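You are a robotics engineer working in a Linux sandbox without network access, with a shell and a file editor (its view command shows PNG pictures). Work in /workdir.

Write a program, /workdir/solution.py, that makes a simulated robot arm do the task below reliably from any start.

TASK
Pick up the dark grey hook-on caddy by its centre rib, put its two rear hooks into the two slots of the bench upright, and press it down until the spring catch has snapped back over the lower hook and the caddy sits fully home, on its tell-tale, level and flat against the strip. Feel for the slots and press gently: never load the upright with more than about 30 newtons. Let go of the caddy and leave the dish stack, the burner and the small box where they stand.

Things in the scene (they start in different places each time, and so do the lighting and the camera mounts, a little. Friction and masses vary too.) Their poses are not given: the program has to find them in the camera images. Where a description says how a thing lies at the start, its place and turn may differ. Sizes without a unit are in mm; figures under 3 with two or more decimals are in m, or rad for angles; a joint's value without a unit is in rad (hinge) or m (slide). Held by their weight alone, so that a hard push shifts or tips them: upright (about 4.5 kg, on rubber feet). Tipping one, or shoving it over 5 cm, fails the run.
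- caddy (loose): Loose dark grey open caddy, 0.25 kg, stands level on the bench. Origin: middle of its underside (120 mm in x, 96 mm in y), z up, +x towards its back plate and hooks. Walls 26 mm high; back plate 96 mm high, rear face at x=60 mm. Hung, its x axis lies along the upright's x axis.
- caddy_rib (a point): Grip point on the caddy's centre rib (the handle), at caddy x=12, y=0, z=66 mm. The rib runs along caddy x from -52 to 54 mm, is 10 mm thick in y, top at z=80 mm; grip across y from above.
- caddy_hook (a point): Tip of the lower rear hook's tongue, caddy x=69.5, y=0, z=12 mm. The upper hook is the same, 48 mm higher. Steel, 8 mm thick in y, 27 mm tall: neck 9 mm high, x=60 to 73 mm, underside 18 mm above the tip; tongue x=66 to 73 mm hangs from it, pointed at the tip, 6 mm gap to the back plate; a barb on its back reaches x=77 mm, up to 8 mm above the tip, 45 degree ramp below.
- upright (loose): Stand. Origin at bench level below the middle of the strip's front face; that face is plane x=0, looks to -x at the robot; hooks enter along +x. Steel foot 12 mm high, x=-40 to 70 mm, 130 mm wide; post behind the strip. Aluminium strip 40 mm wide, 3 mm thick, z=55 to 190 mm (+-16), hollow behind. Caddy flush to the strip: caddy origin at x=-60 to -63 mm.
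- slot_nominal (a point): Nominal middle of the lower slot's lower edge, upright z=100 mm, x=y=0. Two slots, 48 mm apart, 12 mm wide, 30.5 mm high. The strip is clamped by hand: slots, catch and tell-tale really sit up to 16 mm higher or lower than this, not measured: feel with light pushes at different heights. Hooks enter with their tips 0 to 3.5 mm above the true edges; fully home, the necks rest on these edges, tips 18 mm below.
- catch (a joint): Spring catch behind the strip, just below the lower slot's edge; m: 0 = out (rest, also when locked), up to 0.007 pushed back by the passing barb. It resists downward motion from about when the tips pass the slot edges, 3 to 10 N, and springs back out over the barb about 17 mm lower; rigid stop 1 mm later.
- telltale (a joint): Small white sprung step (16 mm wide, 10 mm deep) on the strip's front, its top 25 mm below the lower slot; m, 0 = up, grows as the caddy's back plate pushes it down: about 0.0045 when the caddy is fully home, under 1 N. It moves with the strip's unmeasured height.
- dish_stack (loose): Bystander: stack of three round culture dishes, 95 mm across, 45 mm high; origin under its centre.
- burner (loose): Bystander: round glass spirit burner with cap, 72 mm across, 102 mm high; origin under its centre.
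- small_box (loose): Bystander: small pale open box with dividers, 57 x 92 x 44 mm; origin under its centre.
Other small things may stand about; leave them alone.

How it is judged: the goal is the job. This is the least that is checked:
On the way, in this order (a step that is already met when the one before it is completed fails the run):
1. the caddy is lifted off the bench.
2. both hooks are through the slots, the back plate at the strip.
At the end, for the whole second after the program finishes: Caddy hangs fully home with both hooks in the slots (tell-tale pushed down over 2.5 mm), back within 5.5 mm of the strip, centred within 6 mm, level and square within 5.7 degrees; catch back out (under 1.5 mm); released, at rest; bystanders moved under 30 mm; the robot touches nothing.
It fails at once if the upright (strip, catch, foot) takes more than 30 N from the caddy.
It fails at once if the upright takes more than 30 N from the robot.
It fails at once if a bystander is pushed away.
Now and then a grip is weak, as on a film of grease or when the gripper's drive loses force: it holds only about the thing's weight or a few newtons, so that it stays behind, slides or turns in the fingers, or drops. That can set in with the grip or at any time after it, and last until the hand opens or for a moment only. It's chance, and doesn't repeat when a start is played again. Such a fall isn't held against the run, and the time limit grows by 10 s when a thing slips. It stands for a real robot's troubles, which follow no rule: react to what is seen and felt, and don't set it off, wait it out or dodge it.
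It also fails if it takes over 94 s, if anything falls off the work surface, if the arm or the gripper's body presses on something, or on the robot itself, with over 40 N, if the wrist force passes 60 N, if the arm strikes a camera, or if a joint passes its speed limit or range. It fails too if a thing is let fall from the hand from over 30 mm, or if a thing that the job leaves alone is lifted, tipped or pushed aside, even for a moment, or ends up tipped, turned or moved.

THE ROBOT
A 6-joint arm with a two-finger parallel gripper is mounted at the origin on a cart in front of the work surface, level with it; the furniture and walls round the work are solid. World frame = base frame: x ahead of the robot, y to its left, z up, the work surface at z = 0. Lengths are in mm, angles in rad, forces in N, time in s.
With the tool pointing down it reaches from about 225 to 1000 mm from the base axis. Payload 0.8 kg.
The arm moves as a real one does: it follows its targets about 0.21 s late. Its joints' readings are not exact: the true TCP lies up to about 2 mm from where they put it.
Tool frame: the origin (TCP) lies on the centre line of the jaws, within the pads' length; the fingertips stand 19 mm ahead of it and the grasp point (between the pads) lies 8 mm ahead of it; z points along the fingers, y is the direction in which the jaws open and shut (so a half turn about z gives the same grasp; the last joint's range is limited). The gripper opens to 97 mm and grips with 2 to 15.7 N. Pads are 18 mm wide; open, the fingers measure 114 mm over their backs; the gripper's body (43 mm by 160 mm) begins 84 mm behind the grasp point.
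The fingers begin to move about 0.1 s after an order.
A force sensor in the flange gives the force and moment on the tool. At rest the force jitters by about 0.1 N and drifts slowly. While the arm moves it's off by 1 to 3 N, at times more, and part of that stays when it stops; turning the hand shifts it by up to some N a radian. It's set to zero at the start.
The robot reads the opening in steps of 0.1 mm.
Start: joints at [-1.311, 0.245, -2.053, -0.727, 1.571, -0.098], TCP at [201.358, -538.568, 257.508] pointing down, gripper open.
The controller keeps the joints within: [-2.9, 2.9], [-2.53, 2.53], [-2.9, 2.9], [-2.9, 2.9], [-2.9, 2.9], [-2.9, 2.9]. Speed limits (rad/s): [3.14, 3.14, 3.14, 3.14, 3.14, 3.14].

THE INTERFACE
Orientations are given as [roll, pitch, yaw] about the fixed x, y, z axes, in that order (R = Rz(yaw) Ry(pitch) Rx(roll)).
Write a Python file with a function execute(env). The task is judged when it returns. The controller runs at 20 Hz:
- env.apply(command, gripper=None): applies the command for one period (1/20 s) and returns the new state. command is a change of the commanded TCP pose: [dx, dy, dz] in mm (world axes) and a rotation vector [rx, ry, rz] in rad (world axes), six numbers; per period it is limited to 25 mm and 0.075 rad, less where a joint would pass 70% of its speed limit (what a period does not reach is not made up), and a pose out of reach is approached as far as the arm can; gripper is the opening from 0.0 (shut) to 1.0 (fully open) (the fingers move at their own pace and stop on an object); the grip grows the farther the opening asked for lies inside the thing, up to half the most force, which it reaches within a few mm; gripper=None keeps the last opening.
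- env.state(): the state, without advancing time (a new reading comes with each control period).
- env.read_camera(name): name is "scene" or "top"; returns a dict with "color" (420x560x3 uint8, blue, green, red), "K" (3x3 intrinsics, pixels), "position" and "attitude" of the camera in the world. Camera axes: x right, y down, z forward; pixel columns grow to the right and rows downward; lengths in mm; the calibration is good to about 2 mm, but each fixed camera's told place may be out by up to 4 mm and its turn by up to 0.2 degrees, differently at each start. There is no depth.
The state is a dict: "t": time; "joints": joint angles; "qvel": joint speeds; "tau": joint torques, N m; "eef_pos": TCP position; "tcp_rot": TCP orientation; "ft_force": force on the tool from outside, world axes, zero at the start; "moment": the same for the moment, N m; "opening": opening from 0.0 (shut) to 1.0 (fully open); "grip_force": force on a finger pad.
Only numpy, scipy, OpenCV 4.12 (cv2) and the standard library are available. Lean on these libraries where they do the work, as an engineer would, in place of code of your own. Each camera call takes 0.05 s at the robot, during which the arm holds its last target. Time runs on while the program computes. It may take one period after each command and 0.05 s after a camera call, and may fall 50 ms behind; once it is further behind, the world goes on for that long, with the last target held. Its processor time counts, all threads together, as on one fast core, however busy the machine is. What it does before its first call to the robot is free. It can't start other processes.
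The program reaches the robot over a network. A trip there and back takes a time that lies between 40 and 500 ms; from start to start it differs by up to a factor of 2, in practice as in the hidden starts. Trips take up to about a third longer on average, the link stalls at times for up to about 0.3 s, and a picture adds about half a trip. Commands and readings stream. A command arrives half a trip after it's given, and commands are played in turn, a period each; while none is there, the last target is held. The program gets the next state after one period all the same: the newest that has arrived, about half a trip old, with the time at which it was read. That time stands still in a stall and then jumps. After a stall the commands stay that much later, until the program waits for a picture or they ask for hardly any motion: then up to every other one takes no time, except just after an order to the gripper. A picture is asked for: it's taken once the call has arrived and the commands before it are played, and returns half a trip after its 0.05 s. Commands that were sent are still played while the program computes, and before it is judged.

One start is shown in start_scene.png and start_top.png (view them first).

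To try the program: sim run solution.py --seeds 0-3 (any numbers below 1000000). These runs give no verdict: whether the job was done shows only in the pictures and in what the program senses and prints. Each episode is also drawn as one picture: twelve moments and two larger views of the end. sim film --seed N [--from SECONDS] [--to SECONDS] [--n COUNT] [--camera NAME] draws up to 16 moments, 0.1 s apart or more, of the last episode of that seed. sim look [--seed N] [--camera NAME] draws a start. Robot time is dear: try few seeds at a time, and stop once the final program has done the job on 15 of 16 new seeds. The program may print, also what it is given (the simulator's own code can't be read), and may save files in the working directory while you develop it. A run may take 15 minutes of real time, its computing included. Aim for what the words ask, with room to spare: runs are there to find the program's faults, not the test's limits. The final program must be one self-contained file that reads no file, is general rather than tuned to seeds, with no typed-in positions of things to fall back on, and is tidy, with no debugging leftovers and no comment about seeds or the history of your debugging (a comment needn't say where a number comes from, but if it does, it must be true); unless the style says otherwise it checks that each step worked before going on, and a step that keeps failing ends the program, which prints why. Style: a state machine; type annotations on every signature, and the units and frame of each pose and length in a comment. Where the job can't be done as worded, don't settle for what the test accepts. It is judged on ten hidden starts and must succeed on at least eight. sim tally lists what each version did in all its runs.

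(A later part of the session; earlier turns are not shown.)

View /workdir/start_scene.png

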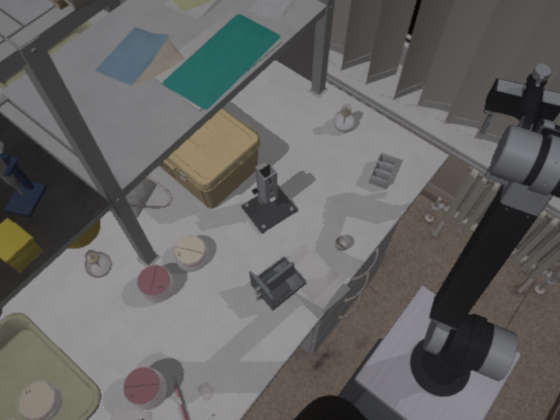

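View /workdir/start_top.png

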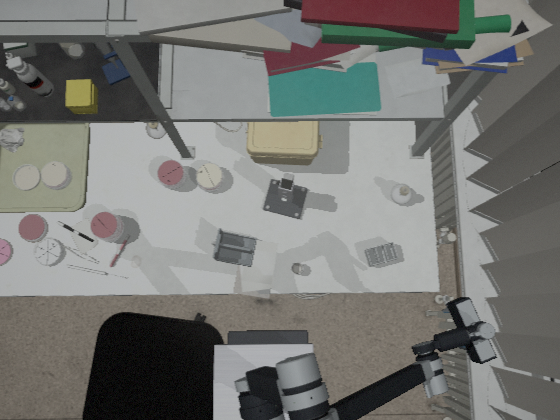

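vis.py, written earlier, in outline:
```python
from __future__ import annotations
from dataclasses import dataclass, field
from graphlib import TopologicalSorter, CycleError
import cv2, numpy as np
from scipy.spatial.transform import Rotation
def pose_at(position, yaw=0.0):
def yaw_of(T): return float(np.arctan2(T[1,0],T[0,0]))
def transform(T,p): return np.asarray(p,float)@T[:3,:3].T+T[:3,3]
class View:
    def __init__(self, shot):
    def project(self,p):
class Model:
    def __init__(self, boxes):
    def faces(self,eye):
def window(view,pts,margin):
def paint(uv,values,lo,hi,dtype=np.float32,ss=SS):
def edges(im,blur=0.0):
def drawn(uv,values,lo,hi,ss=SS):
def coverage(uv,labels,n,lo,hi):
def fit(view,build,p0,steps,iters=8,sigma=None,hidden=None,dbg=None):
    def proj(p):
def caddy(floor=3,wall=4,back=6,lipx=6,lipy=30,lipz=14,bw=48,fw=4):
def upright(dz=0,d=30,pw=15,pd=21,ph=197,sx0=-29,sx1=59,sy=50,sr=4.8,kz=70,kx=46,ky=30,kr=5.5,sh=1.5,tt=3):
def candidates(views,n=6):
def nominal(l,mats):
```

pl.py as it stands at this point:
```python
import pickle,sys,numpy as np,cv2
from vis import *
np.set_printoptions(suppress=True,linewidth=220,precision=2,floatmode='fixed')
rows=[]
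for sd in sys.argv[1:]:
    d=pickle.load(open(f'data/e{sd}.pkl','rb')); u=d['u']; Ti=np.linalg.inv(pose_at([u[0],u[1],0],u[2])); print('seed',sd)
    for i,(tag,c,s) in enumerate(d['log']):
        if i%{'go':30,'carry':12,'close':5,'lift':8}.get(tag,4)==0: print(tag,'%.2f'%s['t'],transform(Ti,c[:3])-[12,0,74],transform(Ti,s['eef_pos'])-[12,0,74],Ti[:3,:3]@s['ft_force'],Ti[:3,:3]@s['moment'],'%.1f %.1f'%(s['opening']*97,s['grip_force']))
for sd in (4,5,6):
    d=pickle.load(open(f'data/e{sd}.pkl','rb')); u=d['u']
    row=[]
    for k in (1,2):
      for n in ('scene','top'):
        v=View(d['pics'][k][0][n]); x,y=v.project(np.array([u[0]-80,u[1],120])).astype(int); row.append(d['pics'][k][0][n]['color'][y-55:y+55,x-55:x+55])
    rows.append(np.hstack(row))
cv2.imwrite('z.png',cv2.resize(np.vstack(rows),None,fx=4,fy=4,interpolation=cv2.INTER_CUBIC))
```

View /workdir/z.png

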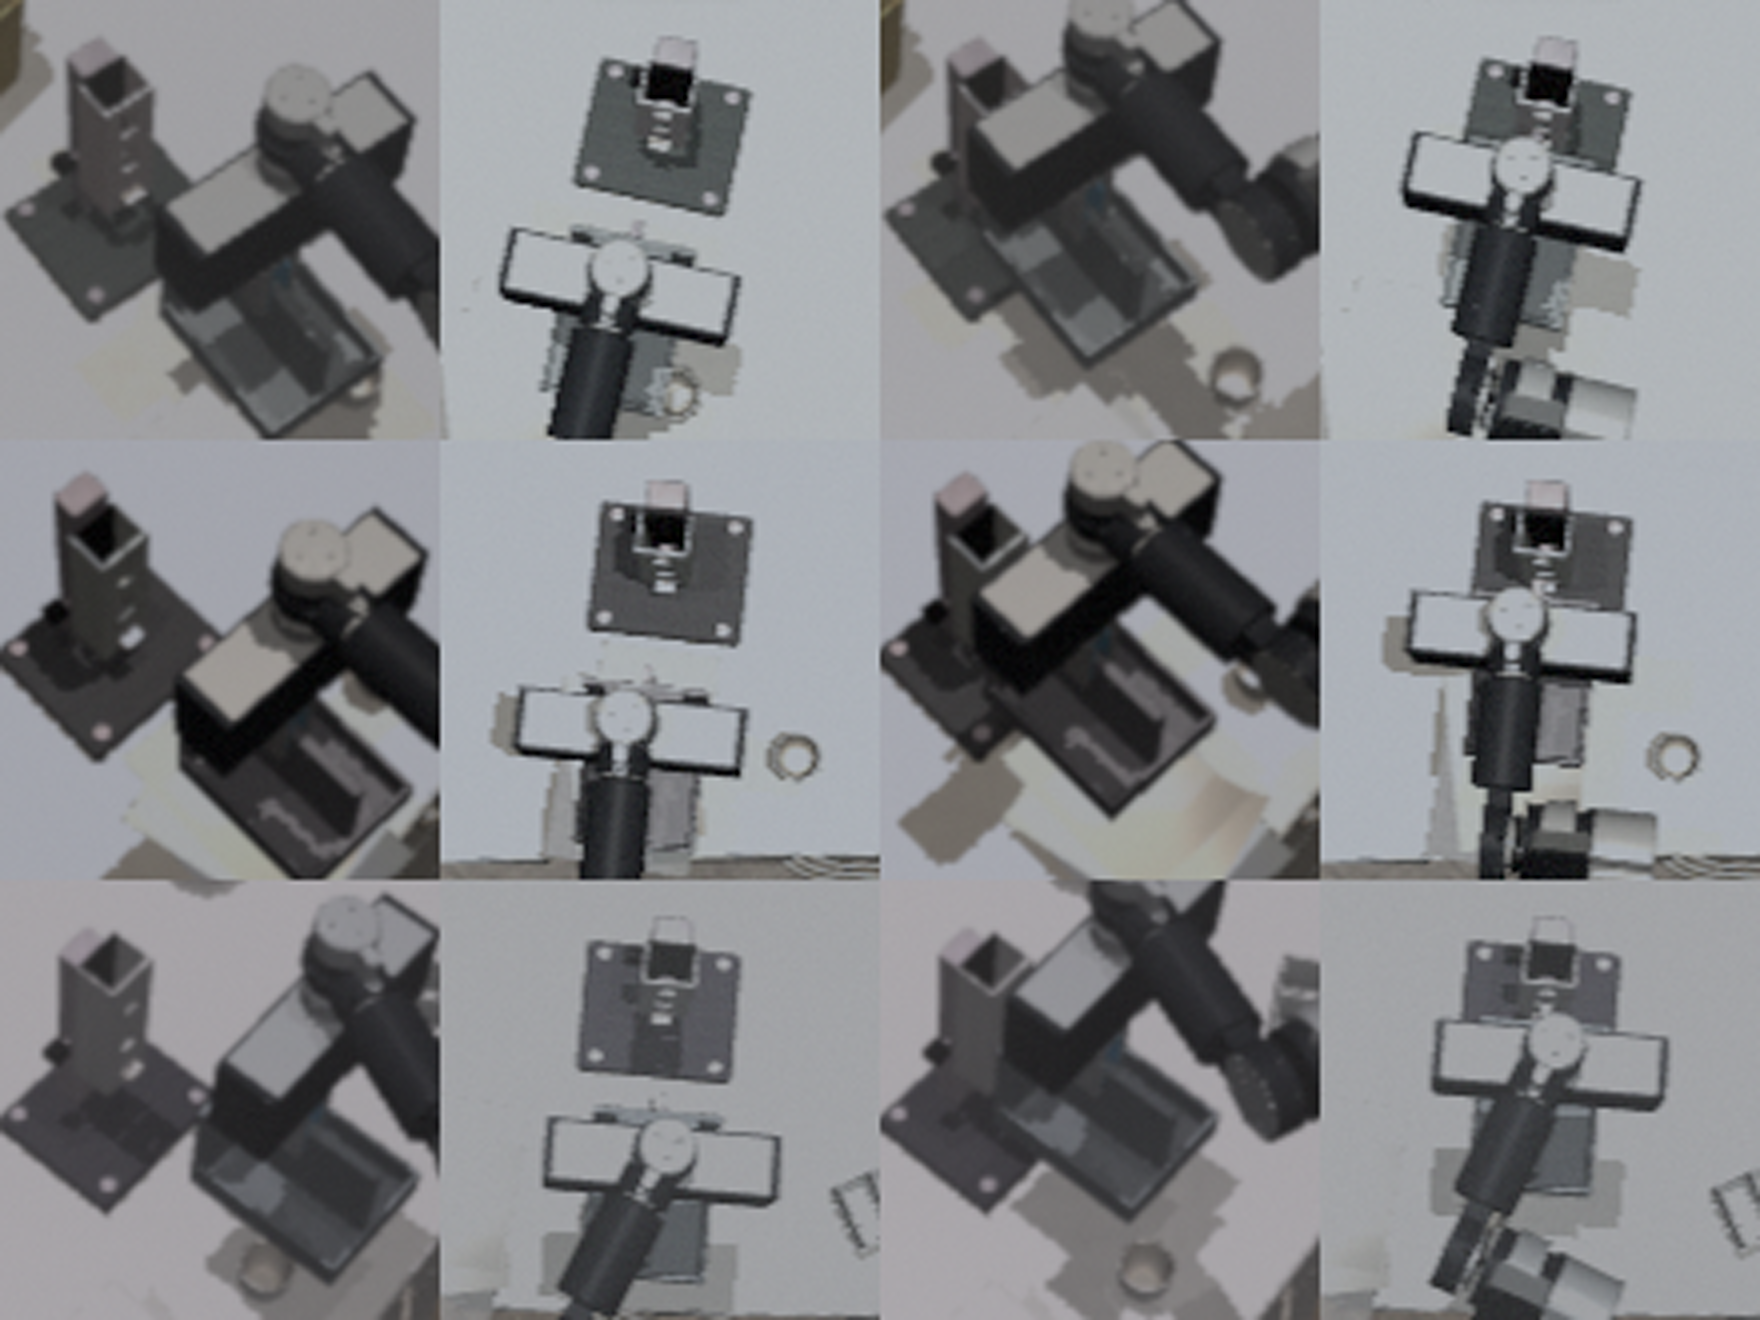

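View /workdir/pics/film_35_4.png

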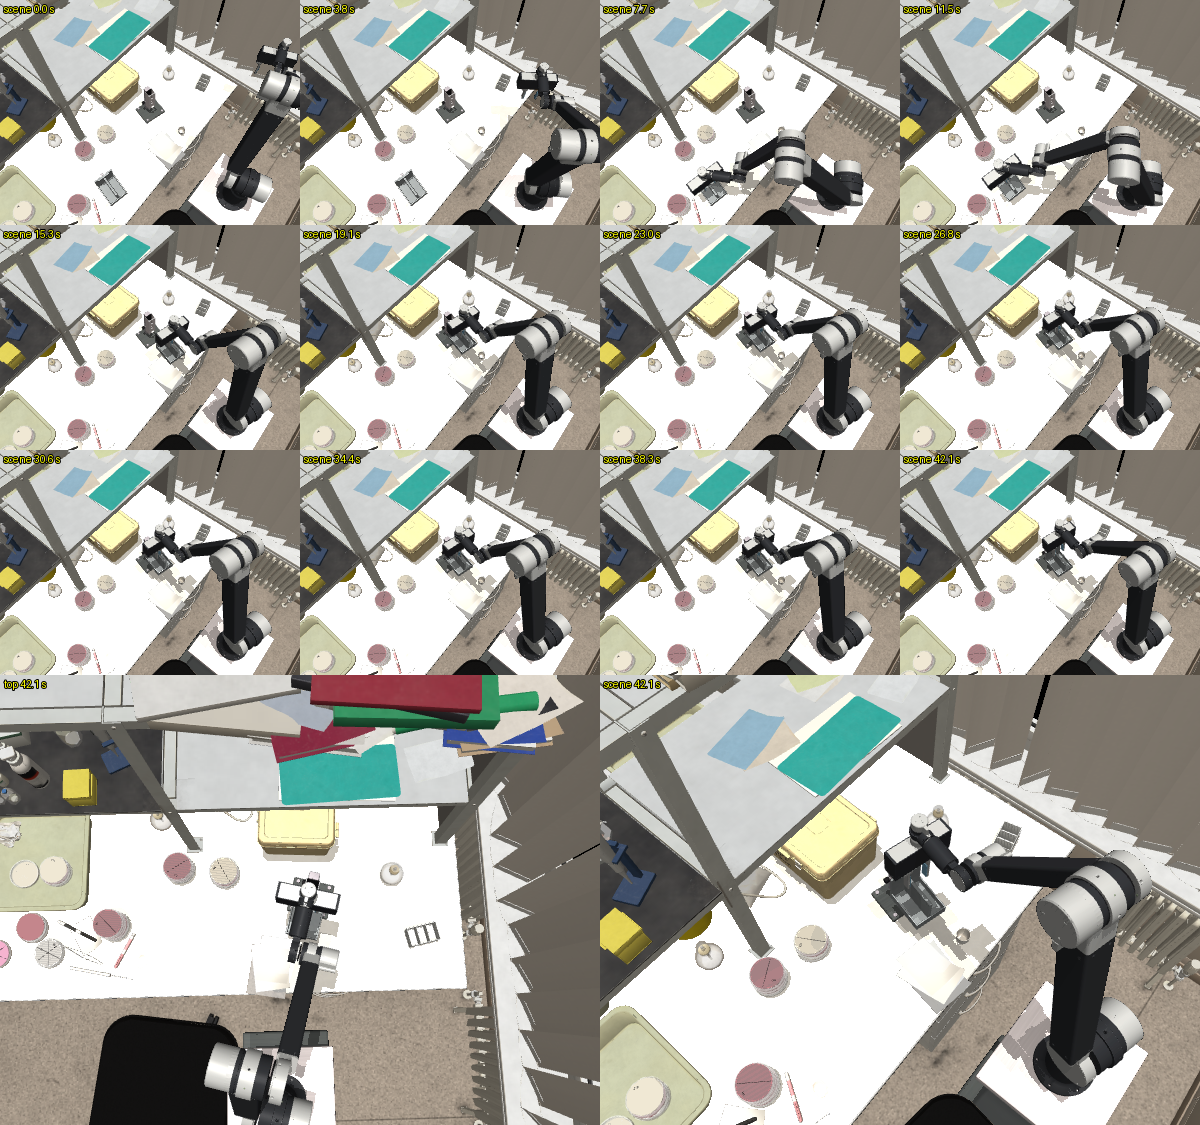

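```bash
cd /workdir; python3 pl.py 6 | awk '/push/{n++; if(n<16) next} /^(go|carry|lift|close)/{next} {print}'; python3 - <<'E'
import pickle,numpy as np,cv2
from vis import *
np.set_printoptions(suppress=True,linewidth=220,precision=2)
d=pickle.load(open('data/e4.pkl','rb'));u=d['u']
for tag,c,s in d['log'][480::16]:
    R=Rotation.from_euler('xyz',s['tcp_rot']).as_matrix()@np.diag([1,-1,-1]); print(tag,s['t'],Rotation.from_matrix(pose_at([0,0,0],u[2])[:3,:3].T@R).as_rotvec()*57.3)
row=[]
for k in (3,4,5):
    v=View(d['pics'][k][0]['scene']); x,y=v.project(np.array([u[0]-60,u[1],120])).astype(int); row.append(d['pics'][k][0]['scene']['color'][y-55:y+55,x-55:x+55])
cv2.imwrite('z.png',cv2.resize(np.hstack(row)*1.6,None,fx=5,fy=5,interpolation=cv2.INTER_CUBIC))
E
```

View /workdir/z.png

```text
seed 6
push 23.19 [-80.80   0.00 104.99] [-82.33  -0.47 105.77] [-5.32 -1.51 -2.04] [-0.05  0.17 -0.12] 10.0 7.8
push 23.38 [-80.00   0.00 104.99] [-81.57  -0.47 105.77] [-5.72 -1.57 -1.77] [-0.07  0.19 -0.13] 10.0 7.8
push 23.58 [-79.20  -0.00 104.99] [-80.76  -0.47 105.77] [-5.62 -1.42 -1.46] [-0.06  0.18 -0.14] 10.0 7.8
push 23.79 [-78.40   0.00 104.99] [-79.94  -0.47 105.77] [-5.47 -1.23 -1.78] [-0.06  0.19 -0.14] 10.0 7.8
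push 24.00 [-77.60   0.00 104.99] [-79.10  -0.47 105.77] [-5.13 -1.02 -2.51] [-0.03  0.15 -0.12] 10.0 7.8
push 24.20 [-76.80   0.00 104.99] [-78.30  -0.47 105.77] [-5.03 -1.41 -2.11] [-0.05  0.18 -0.12] 10.0 7.8
push 24.39 [-76.00  -0.00 104.99] [-77.53  -0.47 105.77] [-4.77 -1.68 -1.90] [-0.05  0.16 -0.10] 10.0 7.8
push 24.60 [-75.20   0.00 104.99] [-76.70  -0.47 105.77] [-5.06 -1.64 -2.36] [-0.04  0.17 -0.09] 10.0 7.8
push 24.79 [-74.40   0.00 104.99] [-75.94  -0.47 105.77] [-5.65 -1.52 -1.99] [-0.04  0.16 -0.10] 10.0 7.8
push 24.99 [-73.60   0.00 104.99] [-75.13  -0.47 105.77] [-4.99 -1.65 -1.88] [-0.06  0.18 -0.12] 10.0 7.8
push 25.15 [-72.80  -0.00 104.99] [-74.49  -0.47 105.77] [-5.16 -1.11 -1.47] [-0.05  0.20 -0.12] 10.0 7.8
push 25.38 [-72.00   0.00 104.99] [-73.60  -0.47 105.77] [-5.29 -0.87 -1.24] [-0.04  0.20 -0.15] 10.0 7.8
push 25.57 [-71.20   0.00 104.99] [-72.83  -0.47 105.77] [-4.66 -0.57 -1.72] [-0.02  0.17 -0.15] 10.0 7.8
push 25.80 [-70.40   0.00 104.99] [-71.90  -0.47 105.77] [-5.13 -0.59 -1.93] [-0.03  0.17 -0.12] 10.0 7.8
push 25.99 [-69.60  -0.00 104.99] [-71.13  -0.47 105.77] [-5.36 -1.17 -1.74] [-0.04  0.17 -0.13] 10.0 7.8
push 26.19 [-68.80   0.00 104.99] [-70.34  -0.47 105.77] [-5.22 -1.26 -2.14] [-0.02  0.15 -0.13] 10.0 7.8
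push 26.35 [-68.00   0.00 104.99] [-69.76  -0.47 105.77] [-5.23 -1.28 -2.16] [-0.04  0.17 -0.14] 10.0 7.8
push 26.56 [-67.20   0.00 104.99] [-68.99  -0.46 105.77] [-5.37 -1.38 -1.86] [-0.03  0.18 -0.13] 10.0 7.8
push 26.78 [-66.40  -0.00 104.99] [-68.10  -0.47 105.77] [-5.37 -0.81 -1.56] [-0.05  0.15 -0.14] 10.0 7.8
push 26.98 [-65.60   0.00 104.99] [-67.30  -0.46 105.77] [-5.26 -1.18 -1.97] [-0.03  0.18 -0.12] 10.0 7.8
push 27.19 [-64.80   0.00 104.99] [-66.47  -0.47 105.77] [-5.24 -1.20 -1.66] [-0.05  0.18 -0.10] 10.0 7.8
push 27.38 [-64.00   0.00 104.99] [-65.87  -0.45 105.68] [-6.20 -1.44 -1.56] [-0.07  0.31 -0.13] 10.0 7.8
push 27.60 [-63.20  -0.00 104.99] [-65.63  -0.35 105.22] [-8.06 -0.71 -1.12] [-0.03  0.63 -0.16] 10.0 7.8
hold 27.80 [-62.60   0.00 104.99] [-65.35  -0.27 104.85] [-11.32  -0.80  -0.46] [-0.01  1.14 -0.24] 10.0 7.9
hold 27.98 [-62.60   0.00 104.99] [-65.23  -0.19 104.46] [-12.51  -1.26  -0.62] [-0.02  1.36 -0.24] 10.0 7.9
hold 28.19 [-62.60   0.00 104.99] [-65.11  -0.12 104.04] [-13.84  -1.43   0.03] [-0.07  1.59 -0.26] 10.1 7.9
hold 28.39 [-62.60   0.00 104.99] [-65.08  -0.12 103.95] [-13.87  -1.10  -0.02] [-0.06  1.63 -0.23] 10.1 7.9
hold 28.57 [-62.60   0.00 104.99] [-65.09  -0.12 103.94] [-14.01  -0.88  -0.13] [-0.05  1.65 -0.24] 10.1 7.9
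hold 28.77 [-62.60   0.00 104.99] [-65.09  -0.11 103.94] [-13.91  -1.17  -0.19] [-0.05  1.63 -0.24] 10.1 7.9
hold 28.99 [-62.60   0.00 104.99] [-65.08  -0.12 103.95] [-14.08  -1.25   0.01] [-0.06  1.63 -0.23] 10.1 7.9
hold 29.18 [-62.60   0.00 104.99] [-65.08  -0.12 103.94] [-14.03  -1.26  -0.20] [-0.05  1.63 -0.21] 10.1 7.9
hold 27.6917 [ 0.01  0.35 -0.03]
hold 28.4917 [ 0.01  0.36 -0.03]
down 29.975 [ 0.01  0.36 -0.03]
down 30.775 [ 0.01  0.36 -0.03]
down 31.5583 [ 0.01  0.37 -0.03]
down 32.3833 [ 0.01  0.27 -0.03]
down 33.175 [ 0.01  0.26 -0.03]
down 33.8417 [ 0.01  0.32 -0.03]
down 34.775 [ 0.01  0.37 -0.03]
down 35.5667 [ 0.01  0.19 -0.03]
hold 36.3667 [ 0.01 -0.05 -0.03]
hold 37.175 [ 0.01 -0.35 -0.03]
open 38.65 [-0.   -0.35 -0.02]
open 39.4667 [0.02 0.56 0.03]
[ WARN:0@0.233] global loadsave.cpp:1063 imwrite_ Unsupported depth image for selected encoder is fallbacked to CV_8U.
```

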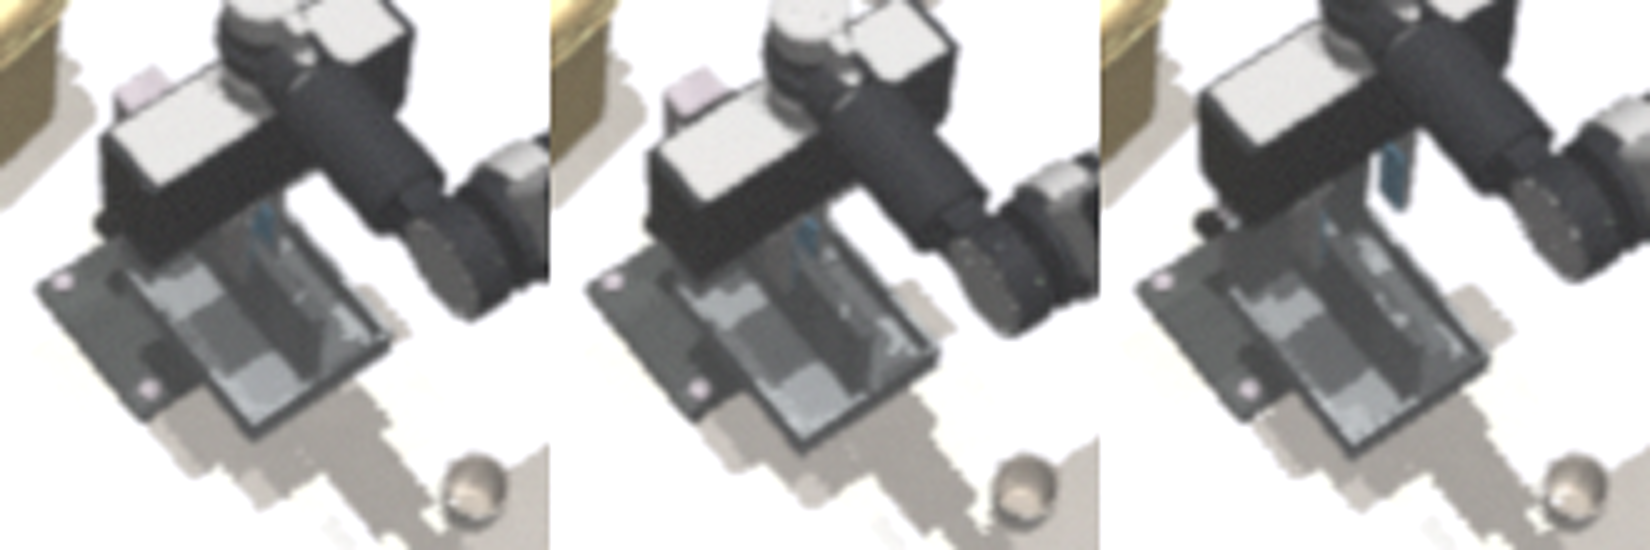

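```bash
cd /workdir; cat > part1.py <<'E'
"""Hang the hook-on caddy in the slots of the bench upright.

The two fixed cameras find both things by matching drawn box models to the
pictures. The wrist's force sensor does the rest: it finds the slots with light
pushes, presses the caddy home, and checks the catch with a small tug.

Units: mm, rad, N, s. A pose is a 4x4 matrix (mm), in the world (base) frame
unless its comment names another. The caddy, upright and tool frames are those
of the task description.
"""
from __future__ import annotations

from collections import Counter
from dataclasses import dataclass
from enum import Enum, auto
from typing import Any, Callable, Sequence

import cv2
import numpy as np
from scipy.spatial.transform import Rotation

Array = np.ndarray
Vector = Sequence[float] | Array


# ------------------------------------------------------------------ geometry

def make_pose(position: Vector, rotvec: Vector = (0, 0, 0)) -> Array:
    """Pose from a position (mm) and a rotation vector (rad) in one frame."""
    pose = np.eye(4)
    pose[:3, :3] = cv2.Rodrigues(np.array(rotvec, float))[0]
    pose[:3, 3] = position
    return pose


def level_pose(x: float, y: float, yaw: float) -> Array:
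    """Pose of a thing standing on the bench at x, y (mm, world)."""
    return make_pose((x, y, 0), (0, 0, yaw))


def transform(pose: Array, points: Vector) -> Array:
    """Points (mm) from a pose's own frame into its parent frame."""
    return np.asarray(points, float) @ pose[:3, :3].T + pose[:3, 3]


def relative(frame: Array, pose: Array) -> Array:
    """A pose expressed in the given frame."""
    return np.linalg.solve(frame, pose)


def rotvec_of(pose: Array) -> Array:
    """Rotation vector (rad) of a pose, in its parent frame."""
    return Rotation.from_matrix(pose[:3, :3]).as_rotvec()


def yaw_of(pose: Array) -> float:
    """Heading (rad) of a pose's x axis about its parent's z axis."""
    return float(np.arctan2(pose[1, 0], pose[0, 0]))


def tilt_of(pose: Array) -> float:
    """Angle (rad) between a pose's z axis and its parent's."""
    return float(np.arccos(np.clip(pose[2, 2], -1, 1)))


def wrap(angle: float) -> float:
    """The same angle within +-pi."""
    return (angle + np.pi) % (2 * np.pi) - np.pi


# -------------------------------------------------------------------- models

BOX_CORNERS = np.array([[i, j, k] for i in (0, 1) for j in (0, 1) for k in (0, 1)])
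BOX_FACES = np.array([[0, 1, 3, 2], [4, 5, 7, 6], [0, 1, 5, 4],  # -x, +x, -y,
                      [2, 3, 7, 6], [0, 2, 6, 4], [1, 3, 7, 5]])  # +y, -z, +z
TOP_FACE = 5
SIDE_SHADE = 0.6  # usual brightness of a side face relative to the top face


class Model:
    """A thing made of boxes (x0, x1, y0, y1, z0, z1, material), mm in its own frame.

    shades holds each material's rough brightness relative to the bench.
    """

    def __init__(self, boxes: Sequence[Vector], shades: Vector) -> None:
        table = np.array(boxes, float)
        self.low, self.high = table[:, 0:6:2], table[:, 1:6:2]
        self.material = table[:, 6].astype(int)
        self.corners = self.low[:, None] + BOX_CORNERS * (self.high - self.low)[:, None]
        # Per face label (6 * material + face): brightness, less the bench's.
        self.contrast = np.outer(shades, [SIDE_SHADE] * 5 + [1]).ravel() - 1

    def faces(self, eye: Array) -> tuple[Array, Array]:
        """Corners and labels of the faces turned to eye (mm, own frame), far to near."""
        below = self.high[:, None] <= self.low[None] + 1e-6
        behind = ((below & (eye > self.high[:, None])).any(2)
                  | (below.transpose(1, 0, 2) & (eye < self.low[:, None])).any(2))
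        behind &= ~behind.T
        left = np.ones(len(self.low), bool)
        order = []
        while left.any():
            order.append(np.where(left, behind[left].sum(0), np.inf).argmin())
            left[order[-1]] = False
        facing = np.stack([eye < self.low, eye > self.high], 2).reshape(-1, 6)
        rank, face = np.nonzero(facing[order])
        box = np.array(order)[rank]
        return self.corners[box[:, None], BOX_FACES[face]], 6 * self.material[box] + face


def caddy_model() -> Model:
    """The caddy, mm in the caddy frame."""
    boxes = [(-56, 54, -44, 44, 0, 3, 0),  # floor
             (-60, -56, -48, 48, 0, 26, 1), (-56, 54, -48, -44, 0, 26, 1),
             (-56, 54, 44, 48, 0, 26, 1),  # walls
             (54, 60, -48, 48, 0, 96, 1), (48, 54, -30, 30, 82, 96, 1),  # back plate, lip
             (-52, 54, -5, 5, 3, 80, 1)]  # rib
    for tip in (12, 60):  # hooks: neck, tongue, barb
        boxes += [(60, 66, -4, 4, tip + 18, tip + 27, 2), (66, 73, -4, 4, tip + 2, tip + 27, 2),
                  (73, 77, -4, 4, tip + 5, tip + 8, 2)]
    return Model(boxes, (0.55, 0.55, 0.8))


def upright_model(offset: float) -> Model:
    """The upright, mm in the upright frame, its strip offset mm above nominal."""
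    sliding = np.array([(3, 30, -20, -17, 55, 190, 2), (3, 30, 17, 20, 55, 190, 2),  # flanks
                        (0, 3, -20, -6, 55, 190, 2), (0, 3, 6, 20, 55, 190, 2),  # face
                        (0, 3, -6, 6, 55, 100, 2), (0, 3, -6, 6, 130.5, 148, 2),
                        (0, 3, -6, 6, 178.5, 190, 2),  # face round the slots
                        (-10, 0, -8, 8, 72, 75, 3),  # tell-tale
                        (40.5, 51.5, 17, 30, 64.5, 75.5, 4)])  # clamp knob
    sliding[:, 4:6] += offset
    fixed = [(-40, 70, -65, 65, 0, 12, 0), (30, 51, -15, 15, 12, 197, 1)]  # foot, post
    screws = [(x - 4.8, x + 4.8, y - 4.8, y + 4.8, 12, 13.5, 5)
              for x in (-29, 59) for y in (-50, 50)]
    return Model([*fixed, *sliding, *screws], (0.3, 0.8, 0.8, 1.1, 0.1, 0.8))


def hand_outline(tcp: Array, opening: float) -> list[Array]:
    """Generous boxes (corners, mm, world) round the fingers, gripper body and wrist."""
    def box(frame: Array, low: Vector, high: Vector) -> Array:
        return transform(frame, low + BOX_CORNERS * np.subtract(high, low))

    half = opening / 2 + 12  # mm over the fingers' backs, tool y
    radial = make_pose(tcp[:3, 3], (0, 0, shoulder_angle(tcp[:3, 3])))
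    return [box(tcp, (-13, -half, -80), (13, half, 21)),
            box(tcp, (-26, -85, -150), (26, 85, -72)),
            box(radial, (-220, -27, 145), (25, 27, 205))]


def shoulder_angle(position: Array) -> float:
    """First joint's angle (rad) with the tool pointing down at position (mm, world)."""
    sideways = 56.0  # mm between the base axis and the plane in which the tool moves
    return float(np.arctan2(position[1], position[0])
                 - np.arcsin(sideways / np.hypot(position[0], position[1])))


# -------------------------------------------------------------------- vision

CAMERA_BLUR = {"scene": 0.65, "top": 0.5}  # pixels
SUPERSAMPLE = 5
EDGE_NOISE = 0.02  # brightness slope (bench = 1) per pixel that counts as a misfit
RIB_POINT = np.array([12.0, 0.0, 66.0])  # mm, caddy frame
CADDY = caddy_model()


class View:
    """One calibrated picture. shift (pixels) corrects the camera's told pose."""

    def __init__(self, shot: dict[str, Any], blur: float, shift: Array) -> None:
        self.grey = cv2.cvtColor(shot["color"], cv2.COLOR_BGR2GRAY).astype(np.float32)
        self.position = np.array(shot["position"], float)  # mm, world
        attitude = Rotation.from_euler("xyz", shot["attitude"]).as_matrix()
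        self.to_pixels = attitude @ np.array(shot["K"], float).T
        self.blur, self.shift = blur, shift

    def project(self, points: Array) -> Array:
        """Pixels of points (mm, world)."""
        rays = (points - self.position) @ self.to_pixels
        return rays[..., :2] / rays[..., 2:] + self.shift

    def faces(self, model: Model, pose: Array) -> tuple[Array, Array]:
        """Pixel outlines and labels of a posed model's faces, far to near."""
        corners, labels = model.faces(transform(np.linalg.inv(pose), self.position))
        return self.project(transform(pose, corners)), labels


def slopes(image: Array) -> Array:
    """Brightness slopes along columns and rows, stacked on axis 2."""
    return np.stack([cv2.Sobel(image, cv2.CV_32F, 1, 0, scale=1 / 8),
                     cv2.Sobel(image, cv2.CV_32F, 0, 1, scale=1 / 8)], 2)


class Patch:
    """The part of a view round some outlines (pixels), in which models are drawn."""

    def __init__(self, view: View, outlines: Array, margin: int) -> None:
        pixels, limit = outlines.reshape(-1, 2), np.array(view.grey.shape[::-1])
        self.view = view
        self.low = np.clip(np.floor(pixels.min(0)) - margin, 0, limit - 8).astype(int)
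        high = np.clip(np.ceil(pixels.max(0)) + margin, self.low + 8, limit).astype(int)
        self.width, self.height = (high - self.low).tolist()

    def seen(self) -> Array:
        """Slopes of the picture, with the bench's brightness scaled to 1."""
        x, y = self.low
        grey = self.view.grey[y:y + self.height, x:x + self.width]
        return slopes(grey / np.float32(np.percentile(grey, 85) + 1))

    def paint(self, outlines: Sequence[Array], values: Array, scale: int) -> Array:
        """Fill the outlines in turn on a canvas that is scale times finer."""
        canvas = np.zeros((self.height * scale, self.width * scale), np.float32)
        for outline, value in zip(outlines, values.tolist()):
            points = np.rint(((outline - self.low + 0.5) * scale - 0.5) * 16).astype(np.int32)
            cv2.fillConvexPoly(canvas, points, value, cv2.LINE_8, 4)
        return canvas

    def drawn(self, outlines: Array, contrast: Array, scale: int = SUPERSAMPLE) -> Array:
        """Slopes that faces of the given contrast would show."""
        image = cv2.resize(self.paint(outlines, contrast, scale), (self.width, self.height),
                           interpolation=cv2.INTER_AREA)
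        return slopes(cv2.GaussianBlur(image, (0, 0), self.view.blur))

    def basis(self, outlines: Array, labels: Array, count: int) -> Array:
        """Slopes per unit contrast: one column for each of count labels."""
        canvas = self.paint(outlines, labels + 1, SUPERSAMPLE).astype(int)
        rows, columns = (np.arange(n) // SUPERSAMPLE for n in canvas.shape)
        bins = (rows[:, None] * self.width + columns) * (count + 1) + canvas
        cover = np.bincount(bins.ravel(), minlength=self.height * self.width * (count + 1))
        cover = cover.reshape(self.height, self.width, -1).astype(np.float32) / SUPERSAMPLE ** 2
        cover = cv2.GaussianBlur(cover, (0, 0), self.view.blur)
        return slopes(cover)[..., 1:].reshape(-1, count)

    def clear_of(self, boxes: Sequence[Array]) -> Array:
        """1 for each slope that none of the boxes (corners, mm, world) hides, else 0."""
        hulls = [cv2.convexHull(self.view.project(b).astype(np.float32))[:, 0] for b in boxes]
        return 1 - self.paint(hulls, np.ones(len(hulls)), 1).ravel().repeat(2)


Builder = Callable[[Array], tuple[Model, Array]]  # parameters -> model and its pose


class Comparison:
    """Robust comparison of a drawn model with one view; face shades are fitted too."""

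    def __init__(self, view: View, build: Builder, start: Array, hidden: Sequence[Array]) -> None:
        self.view, self.build = view, build
        self.patch = Patch(view, view.faces(*build(start))[0], 6)
        self.seen = self.patch.seen().ravel()
        self.clear = self.patch.clear_of(hidden)
        self.weight = self.clear

    def misfit(self, residual: Array, noise: float) -> Array:
        """Squared residual of each slope's pixel, in units of noise."""
        return (residual.reshape(-1, 2) ** 2).sum(1).repeat(2) / noise ** 2

    def cost(self, residual: Array) -> float:
        """Cauchy cost over the part of the patch that is in sight."""
        return float(self.clear @ np.log1p(self.misfit(residual, EDGE_NOISE)))

    def linearise(self, params: Array, steps: Array, noise: float) -> tuple[Array, Array, float]:
        """Gauss-Newton matrix and gradient (in units of steps), and the cost."""
        model, pose = self.build(params)
        outlines, labels = self.view.faces(model, pose)
        used, index = np.unique(labels, return_inverse=True)
        basis = self.patch.basis(outlines, index, len(used))
        # Tie side faces loosely to their top face, or they could pass for the bench.
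        tops = used // 6 * 6 + TOP_FACE
        ties = np.eye(len(used)) - SIDE_SHADE * (used == tops[:, None])
        ties = 1.5 * ties[(used != tops) & np.isin(tops, used)]
        prior = ties.T @ ties + 1e-3 * np.eye(len(used))
        contrast = model.contrast.copy()
        for _ in range(2):
            weighted = basis.T * self.weight
            shading = weighted @ basis + prior
            contrast[used] = np.linalg.solve(
                shading, weighted @ self.seen + prior @ model.contrast[used])
            residual = self.seen - basis @ contrast[used]
            self.weight = self.clear / (1 + self.misfit(residual, noise))

        def draw(values: Array) -> Array:
            shapes, faces = self.view.faces(*self.build(values))
            return self.patch.drawn(shapes, contrast[faces]).ravel()

        jacobian = np.array([draw(params + d) - draw(params - d) for d in np.diag(steps)]) / 2
        weighted = jacobian * self.weight
        coupling = weighted @ basis
        matrix = weighted @ jacobian.T - coupling @ np.linalg.solve(shading, coupling.T)
        return matrix, weighted @ residual, self.cost(residual)


@dataclass
class Fit:
    """Fitted parameters, and the share of the patches' edges that they explain."""

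    params: Array
    quality: float


def fit_model(views: Sequence[View], build: Builder, start: Vector, steps: Vector,
              spread: Vector | float = np.inf, hidden: Sequence[Array] = (),
              rounds: int = 9) -> Fit:
    """Refine parameters, which are expected within about spread of zero.

    steps are changes of each parameter that move the drawing by a fraction of a pixel.
    """
    params, steps = np.array(start, float), np.array(steps, float)
    stiffness = 6 * (EDGE_NOISE * steps / spread) ** 2
    comparisons = [Comparison(view, build, params, hidden) for view in views]
    for count in range(rounds):
        noise = max(EDGE_NOISE, 0.08 * 0.6 ** count)
        terms = [c.linearise(params, steps, noise) for c in comparisons]
        matrix, gradient, cost = (sum(term) for term in zip(*terms))
        change = np.linalg.solve(matrix + np.diag(stiffness + 1e-5),
                                 1.3 * gradient - stiffness * params / steps)
        params += np.clip(change, -3, 3) * steps
    return Fit(params, 1 - cost / (sum(c.cost(c.seen) for c in comparisons) + 1e-6))


def dark_spots(views: Sequence[View], count: int = 8) -> Array:
    """Places (x, y in mm, world) within reach where both views show a dark, compact thing."""
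    grid = np.stack(np.meshgrid(np.arange(250, 900, 5.0), np.arange(-700, 700, 5.0), [20.0]), -1)
    grid = grid[:, :, 0]
    darkness = np.ones(grid.shape[:2], np.float32)
    for view in views:
        plan = cv2.remap(view.grey, view.project(grid).astype(np.float32), None,
                         cv2.INTER_LINEAR, borderMode=cv2.BORDER_REPLICATE)
        plan = cv2.GaussianBlur(np.log(plan + 20), (0, 0), 1)
        darker = cv2.morphologyEx(plan, cv2.MORPH_BLACKHAT, np.ones((37, 37), np.uint8))
        darkness = np.minimum(darkness, darker / 0.25)
    score = cv2.GaussianBlur(darkness, (0, 0), 6) - cv2.GaussianBlur(darkness, (0, 0), 16)
    peaks = score == cv2.dilate(score, np.ones((17, 17), np.uint8))
    return grid[peaks][np.argsort(-score[peaks])[:count], :2]


def match(view: View, model: Model, pose: Array) -> tuple[float, Array]:
    """Slide a drawing over the view: best correlation, and its place (x, y in mm, world)."""
    def levelled(edges: Array) -> Array:
        return edges / np.sqrt((edges ** 2).sum(2, keepdims=True) + (2 * EDGE_NOISE) ** 2)

    outlines, labels = view.faces(model, pose)
    tight, wide = Patch(view, outlines, 2), Patch(view, outlines, 18)
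    template = tight.drawn(outlines, model.contrast[labels], 2)
    scores = cv2.matchTemplate(levelled(wide.seen()), levelled(template), cv2.TM_CCORR_NORMED)
    _, score, _, corner = cv2.minMaxLoc(scores)
    origin = pose[:3, 3]
    pixels_per_mm = (view.project(origin + np.eye(3)[:2]) - view.project(origin)).T
    return score, origin[:2] + np.linalg.solve(pixels_per_mm, wide.low + corner - tight.low)


def search(views: Sequence[View], model: Model, spots: Array, yaws: Array) -> list[Array]:
    """Rough (x, y in mm, world; yaw) of the best match of a standing thing, per view."""
    trials = [(yaw, [match(view, model, level_pose(*spot, yaw)) for view in views])
              for spot in spots for yaw in yaws]
    yaw, best = max(trials, key=lambda trial: sum(score for score, _ in trial[1]))
    return [np.append(place, yaw) for _, place in best]


def fit_upright(view: View, rough: Array) -> Fit:
    """Upright's x, y (mm, world), yaw, and the strip's offset (mm) in one view."""
    def build(params: Array) -> tuple[Model, Array]:
        return upright_model(params[3]), level_pose(*params[:3])

    fits = [fit_model([view], build, [*rough, offset], (1, 1, 0.02, 1.5))
            for offset in (-12, -2, 8)]
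    return max(fits, key=lambda fit: fit.quality)


def fit_standing_caddy(view: View, rough: Array) -> Fit:
    """Caddy's x, y (mm, world) and yaw in one view, if it stands level on the bench."""
    return fit_model([view], lambda params: (CADDY, level_pose(*params)), rough, (1, 1, 0.02))


def fit_caddy(views: Sequence[View], expected: Array, spread: Vector,
              starts: Sequence[Vector], hidden: Sequence[Array] = ()) -> tuple[Array, float]:
    """Caddy's full pose near the expected one, and the fit's quality.

    spread and starts: shift (mm) and rotation vector about the rib point, caddy frame.
    """
    def build(params: Array) -> tuple[Model, Array]:
        moved = make_pose(RIB_POINT + params[:3], params[3:]) @ make_pose(-RIB_POINT)
        return CADDY, expected @ moved

    steps = (1, 1, 1.5, 0.02, 0.02, 0.02)
    fits = [fit_model(views, build, start, steps, spread, hidden) for start in starts]
    best = max(fits, key=lambda fit: fit.quality)
    return build(best.params)[1], best.quality
E
cat > t6.py <<'E'
from part1 import *
import pickle,time
cv2.setNumThreads(1)
np.set_printoptions(suppress=True,linewidth=220,precision=2,floatmode='fixed')
rows=[]
for sd in (4,5,6):
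    d=pickle.load(open(f'data/e{sd}.pkl','rb'))
    sh={n:np.zeros(2) for n in CAMERA_BLUR}
    mk=lambda k:[View(d['pics'][k][0][n],b,sh[n]) for n,b in CAMERA_BLUR.items()]
    V=mk(0); t=time.time(); R=search(V,upright_model(0),dark_spots(V),np.arange(-.8,.81,.16)); F=[fit_upright(v,r) for v,r in zip(V,R)]
    print(sd,[(f.params,round(f.quality,2)) for f in F],time.time()-t)
    U=level_pose(*np.mean([f.params[:3] for f in F],0))
    for n,v,f in zip(sh,V,F): sh[n]=v.project(np.array([*f.params[:2],0]))-v.project(U[:3,3])
    z0=[s for t,c,s in d['log'] if t=='close'][-1]['eef_pos'][2]
    row=[]
    for k in range(1,len(d['pics'])):
        s=d['pics'][k][1]; tcp=make_pose(s['eef_pos'],Rotation.from_euler('xyz',s['tcp_rot']).as_rotvec())
        exp=tcp@make_pose((-12,0,z0),(np.pi,0,0))
        if k==5: exp=T
        V=mk(k); H=hand_outline(tcp,s['opening']*97)
        print(' exp',relative(U,exp)[:3,3])
        for nm,vs,sp in (('both free',V,(10,10,10,.01,.1,.02)),('both z',V,(10,10,.5,.003,.1,.02)),('scene',V[:1],(10,10,.5,.003,.1,.02)),('top',V[1:],(10,10,.5,.003,.01,.02))):
            t=time.time();T1,q=fit_caddy(vs,exp,sp,[np.zeros(6)],H); D=relative(exp,T1)
            print('   ',nm,transform(D,RIB_POINT)-RIB_POINT,rotvec_of(D)*57.3,round(q,2),'U:',relative(U,T1)[:3,3],round(time.time()-t,2))
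            if nm=='both z': T=T1
        if k<3:
          for v,n in zip(V,sh):
            im=cv2.resize(d['pics'][k][0][n]['color'],None,fx=4,fy=4,interpolation=cv2.INTER_CUBIC)
            for b in H: cv2.polylines(im,[cv2.convexHull((v.project(b)*4+1.5).astype(np.int32))],True,(0,0,255))
            for o in v.faces(CADDY,T)[0]: cv2.polylines(im,[(o*4+2).astype(np.int32)],True,(0,255,0))
            x,y=(v.project(T[:3,3]+[0,0,60])*4).astype(int); row.append(im[y-200:y+200,x-200:x+200])
    rows.append(np.hstack(row))
cv2.imwrite('z.png',np.vstack(rows))
E
export OMP_NUM_THREADS=1 OPENBLAS_NUM_THREADS=1; python3 t6.py
```

View /workdir/z.png

```text
4 [(array([ 590.43, -103.99,   -0.25,    1.17]), 0.43), (array([ 585.07, -102.47,   -0.25,    1.56]), 0.38)] 0.8635225296020508
 exp [-159.83   -0.40   92.69]
    both free [ 1.09 -0.44 -0.19] [ 0.02 -0.71  0.49] 0.21 U: [-157.92   -0.92   92.36] 0.16
    both z [ 0.91 -0.34  0.08] [-0.01 -0.91  0.53] 0.21 U: [-157.87   -0.87   92.59] 0.16
    scene [ 1.78 -0.49 -0.33] [0.02 0.57 0.19] 0.24 U: [-158.70   -0.92   92.49] 0.09
    top [ 1.17 -0.11 -0.04] [ 0.00 -0.61  0.52] 0.14 U: [-157.95   -0.61   92.53] 0.07
 exp [-91.77  -0.48  92.72]
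    both free [ 0.95  0.87 -0.05] [-0.40 -0.64  0.92] 0.17 U: [-90.09  -0.25  92.54] 0.16
    both z [ 0.67  0.51 -0.05] [-0.04 -0.98  0.94] 0.17 U: [-89.97  -0.20  92.47] 0.15
    scene [ 0.68  0.49 -0.08] [-0.01 -1.09  1.07] 0.19 U: [-89.83  -0.22  92.42] 0.09
    top [ 2.01 -0.05 -0.00] [-0.02 -0.07 -0.07] 0.12 U: [-89.68  -0.54  92.70] 0.07
 exp [-61.42  -0.58  91.04]
    both free [ 0.74  1.23 -0.10] [-0.62 -1.09  0.65] 0.14 U: [-59.41  -0.20  90.72] 0.16
    both z [0.73 0.77 0.01] [-0.04 -1.11  0.65] 0.13 U: [-59.41   0.01  90.82] 0.16
    scene [ 0.66  0.74 -0.11] [-0.04 -1.42  0.87] 0.16 U: [-59.12  -0.05  90.64] 0.09
    top [1.74 0.71 0.00] [-0.03 -0.13  0.42] 0.09 U: [-59.54   0.01  91.01] 0.07
 exp [-55.61  -0.63  72.52]
    both free [-3.78  0.85 -0.01] [-0.48  0.07  0.39] 0.14 U: [-59.47  -0.42  72.50] 0.17
    both z [-4.17  0.40 -0.09] [-0.02 -0.26  0.42] 0.14 U: [-59.47  -0.35  72.35] 0.16
    scene [-3.26  0.48 -0.01] [-0.02  0.91  0.15] 0.16 U: [-59.92  -0.21  72.68] 0.09
    top [-3.82  0.31  0.01] [-0.03 -0.12  0.11] 0.1 U: [-59.28  -0.39  72.47] 0.07
 exp [-59.47  -0.35  72.35]
    both free [-3.09  1.36  0.12] [-0.53 -1.49  0.11] 0.13 U: [-60.84   0.38  72.17] 0.16
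    both z [-3.25  0.87 -0.03] [-0.09 -1.75  0.14] 0.13 U: [-60.70   0.38  71.98] 0.16
    scene [-2.15  0.99  0.09] [-0.07  0.17 -0.38] 0.13 U: [-61.82   0.63  72.45] 0.09
    top [-1.29  1.03  0.00] [-0.01 -0.29 -0.23] 0.1 U: [-60.43   0.71  72.28] 0.07
5 [(array([537.42,  -5.80,  -0.12, -18.08]), 0.44), (array([531.68,  -5.09,  -0.13, -13.80]), 0.36)] 0.813807487487793
 exp [-159.83   -0.48   73.53]
    both free [ 0.51 -0.45  0.50] [ 0.04 -0.85  0.20] 0.24 U: [-158.33   -0.92   73.85] 0.16
    both z [ 0.62 -0.60  0.23] [ 0.03 -0.86  0.32] 0.23 U: [-158.22   -1.10   73.59] 0.16
    scene [ 0.55 -0.86 -0.29] [ 0.06 -0.97  0.14] 0.26 U: [-158.16   -1.29   73.05] 0.09
    top [ 1.47  1.58 -0.04] [-0.02 -0.48  0.49] 0.18 U: [-157.81    0.98   73.38] 0.07
 exp [-91.83  -0.47  73.53]
    both free [0.50 0.61 3.31] [ 0.23 -0.21  0.25] 0.18 U: [-91.09   0.35  76.80] 0.16
    both z [1.96 0.30 0.41] [-0.00  0.78  0.19] 0.18 U: [-90.77  -0.22  74.11] 0.16
    scene [ 0.91 -0.56 -0.34] [-0.02 -0.79  0.29] 0.23 U: [-90.01  -1.11  73.03] 0.09
    top [ 1.37  1.13 -0.08] [ 0.03 -0.63 -0.26] 0.1 U: [-89.73   0.74  73.32] 0.07
 exp [-74.57  -0.66  72.78]
    both free [ 1.87  0.05 -0.48] [ 0.56 -0.31  0.62] 0.16 U: [-72.35  -0.09  72.23] 0.15
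    both z [1.10 0.44 0.17] [ 0.06 -1.03  0.62] 0.15 U: [-72.28  -0.27  72.74] 0.15
    scene [ 1.37 -0.29 -0.28] [ 0.00 -0.82  0.63] 0.19 U: [-72.25  -1.07  72.32] 0.08
    top [ 2.05  1.69 -0.08] [ 0.03 -0.58  0.47] 0.09 U: [-71.84   0.98  72.57] 0.07
6 [(array([ 551.38, -153.87,   -0.07,   13.41]), 0.53), (array([ 548.29, -154.42,   -0.07,   12.52]), 0.46)] 0.7286748886108398
 exp [-159.79   -0.41  105.35]
    both free [ 5.16 -0.50 -2.50] [-0.25  0.17  0.56] 0.25 U: [-154.82   -1.32  102.90] 0.16
    both z [ 4.48  0.26 -0.24] [-0.01 -0.19  0.62] 0.25 U: [-155.09   -0.29  105.08] 0.16
    scene [ 2.76  0.49 -0.15] [-0.09 -2.10  1.21] 0.25 U: [-154.60   -0.25  104.81] 0.09
    top [5.24 0.10 0.01] [0.06 0.13 0.19] 0.26 U: [-154.70   -0.28  105.40] 0.07
 exp [-91.85  -0.53 104.95]
    both free [3.61 1.22 1.38] [-0.21 -1.05  0.93] 0.17 U: [-87.02   0.26 106.12] 0.16
    both z [4.10 0.71 0.26] [-0.06 -0.67  0.90] 0.17 U: [-86.97  -0.07 105.07] 0.16
    scene [ 4.23  0.38 -0.28] [-0.11 -0.84  0.98] 0.18 U: [-86.65  -0.46 104.50] 0.09
    top [ 3.26  0.81 -0.03] [ 0.04 -0.46  0.17] 0.12 U: [-88.05   0.29 104.82] 0.07
 exp [-65.56  -0.03 103.19]
    both free [3.47 2.31 2.57] [-0.39 -1.32  0.53] 0.13 U: [-60.55   1.72 105.48] 0.17
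    both z [4.69 1.20 0.08] [-0.01 -0.59  0.35] 0.14 U: [-60.19   1.08 103.12] 0.17
    scene [ 4.40  1.16 -0.09] [-0.05 -1.34  0.74] 0.15 U: [-59.61   0.91 102.81] 0.09
    top [ 3.98  1.38 -0.03] [ 0.04 -0.59  0.30] 0.12 U: [-60.90   1.33 103.01] 0.08
```

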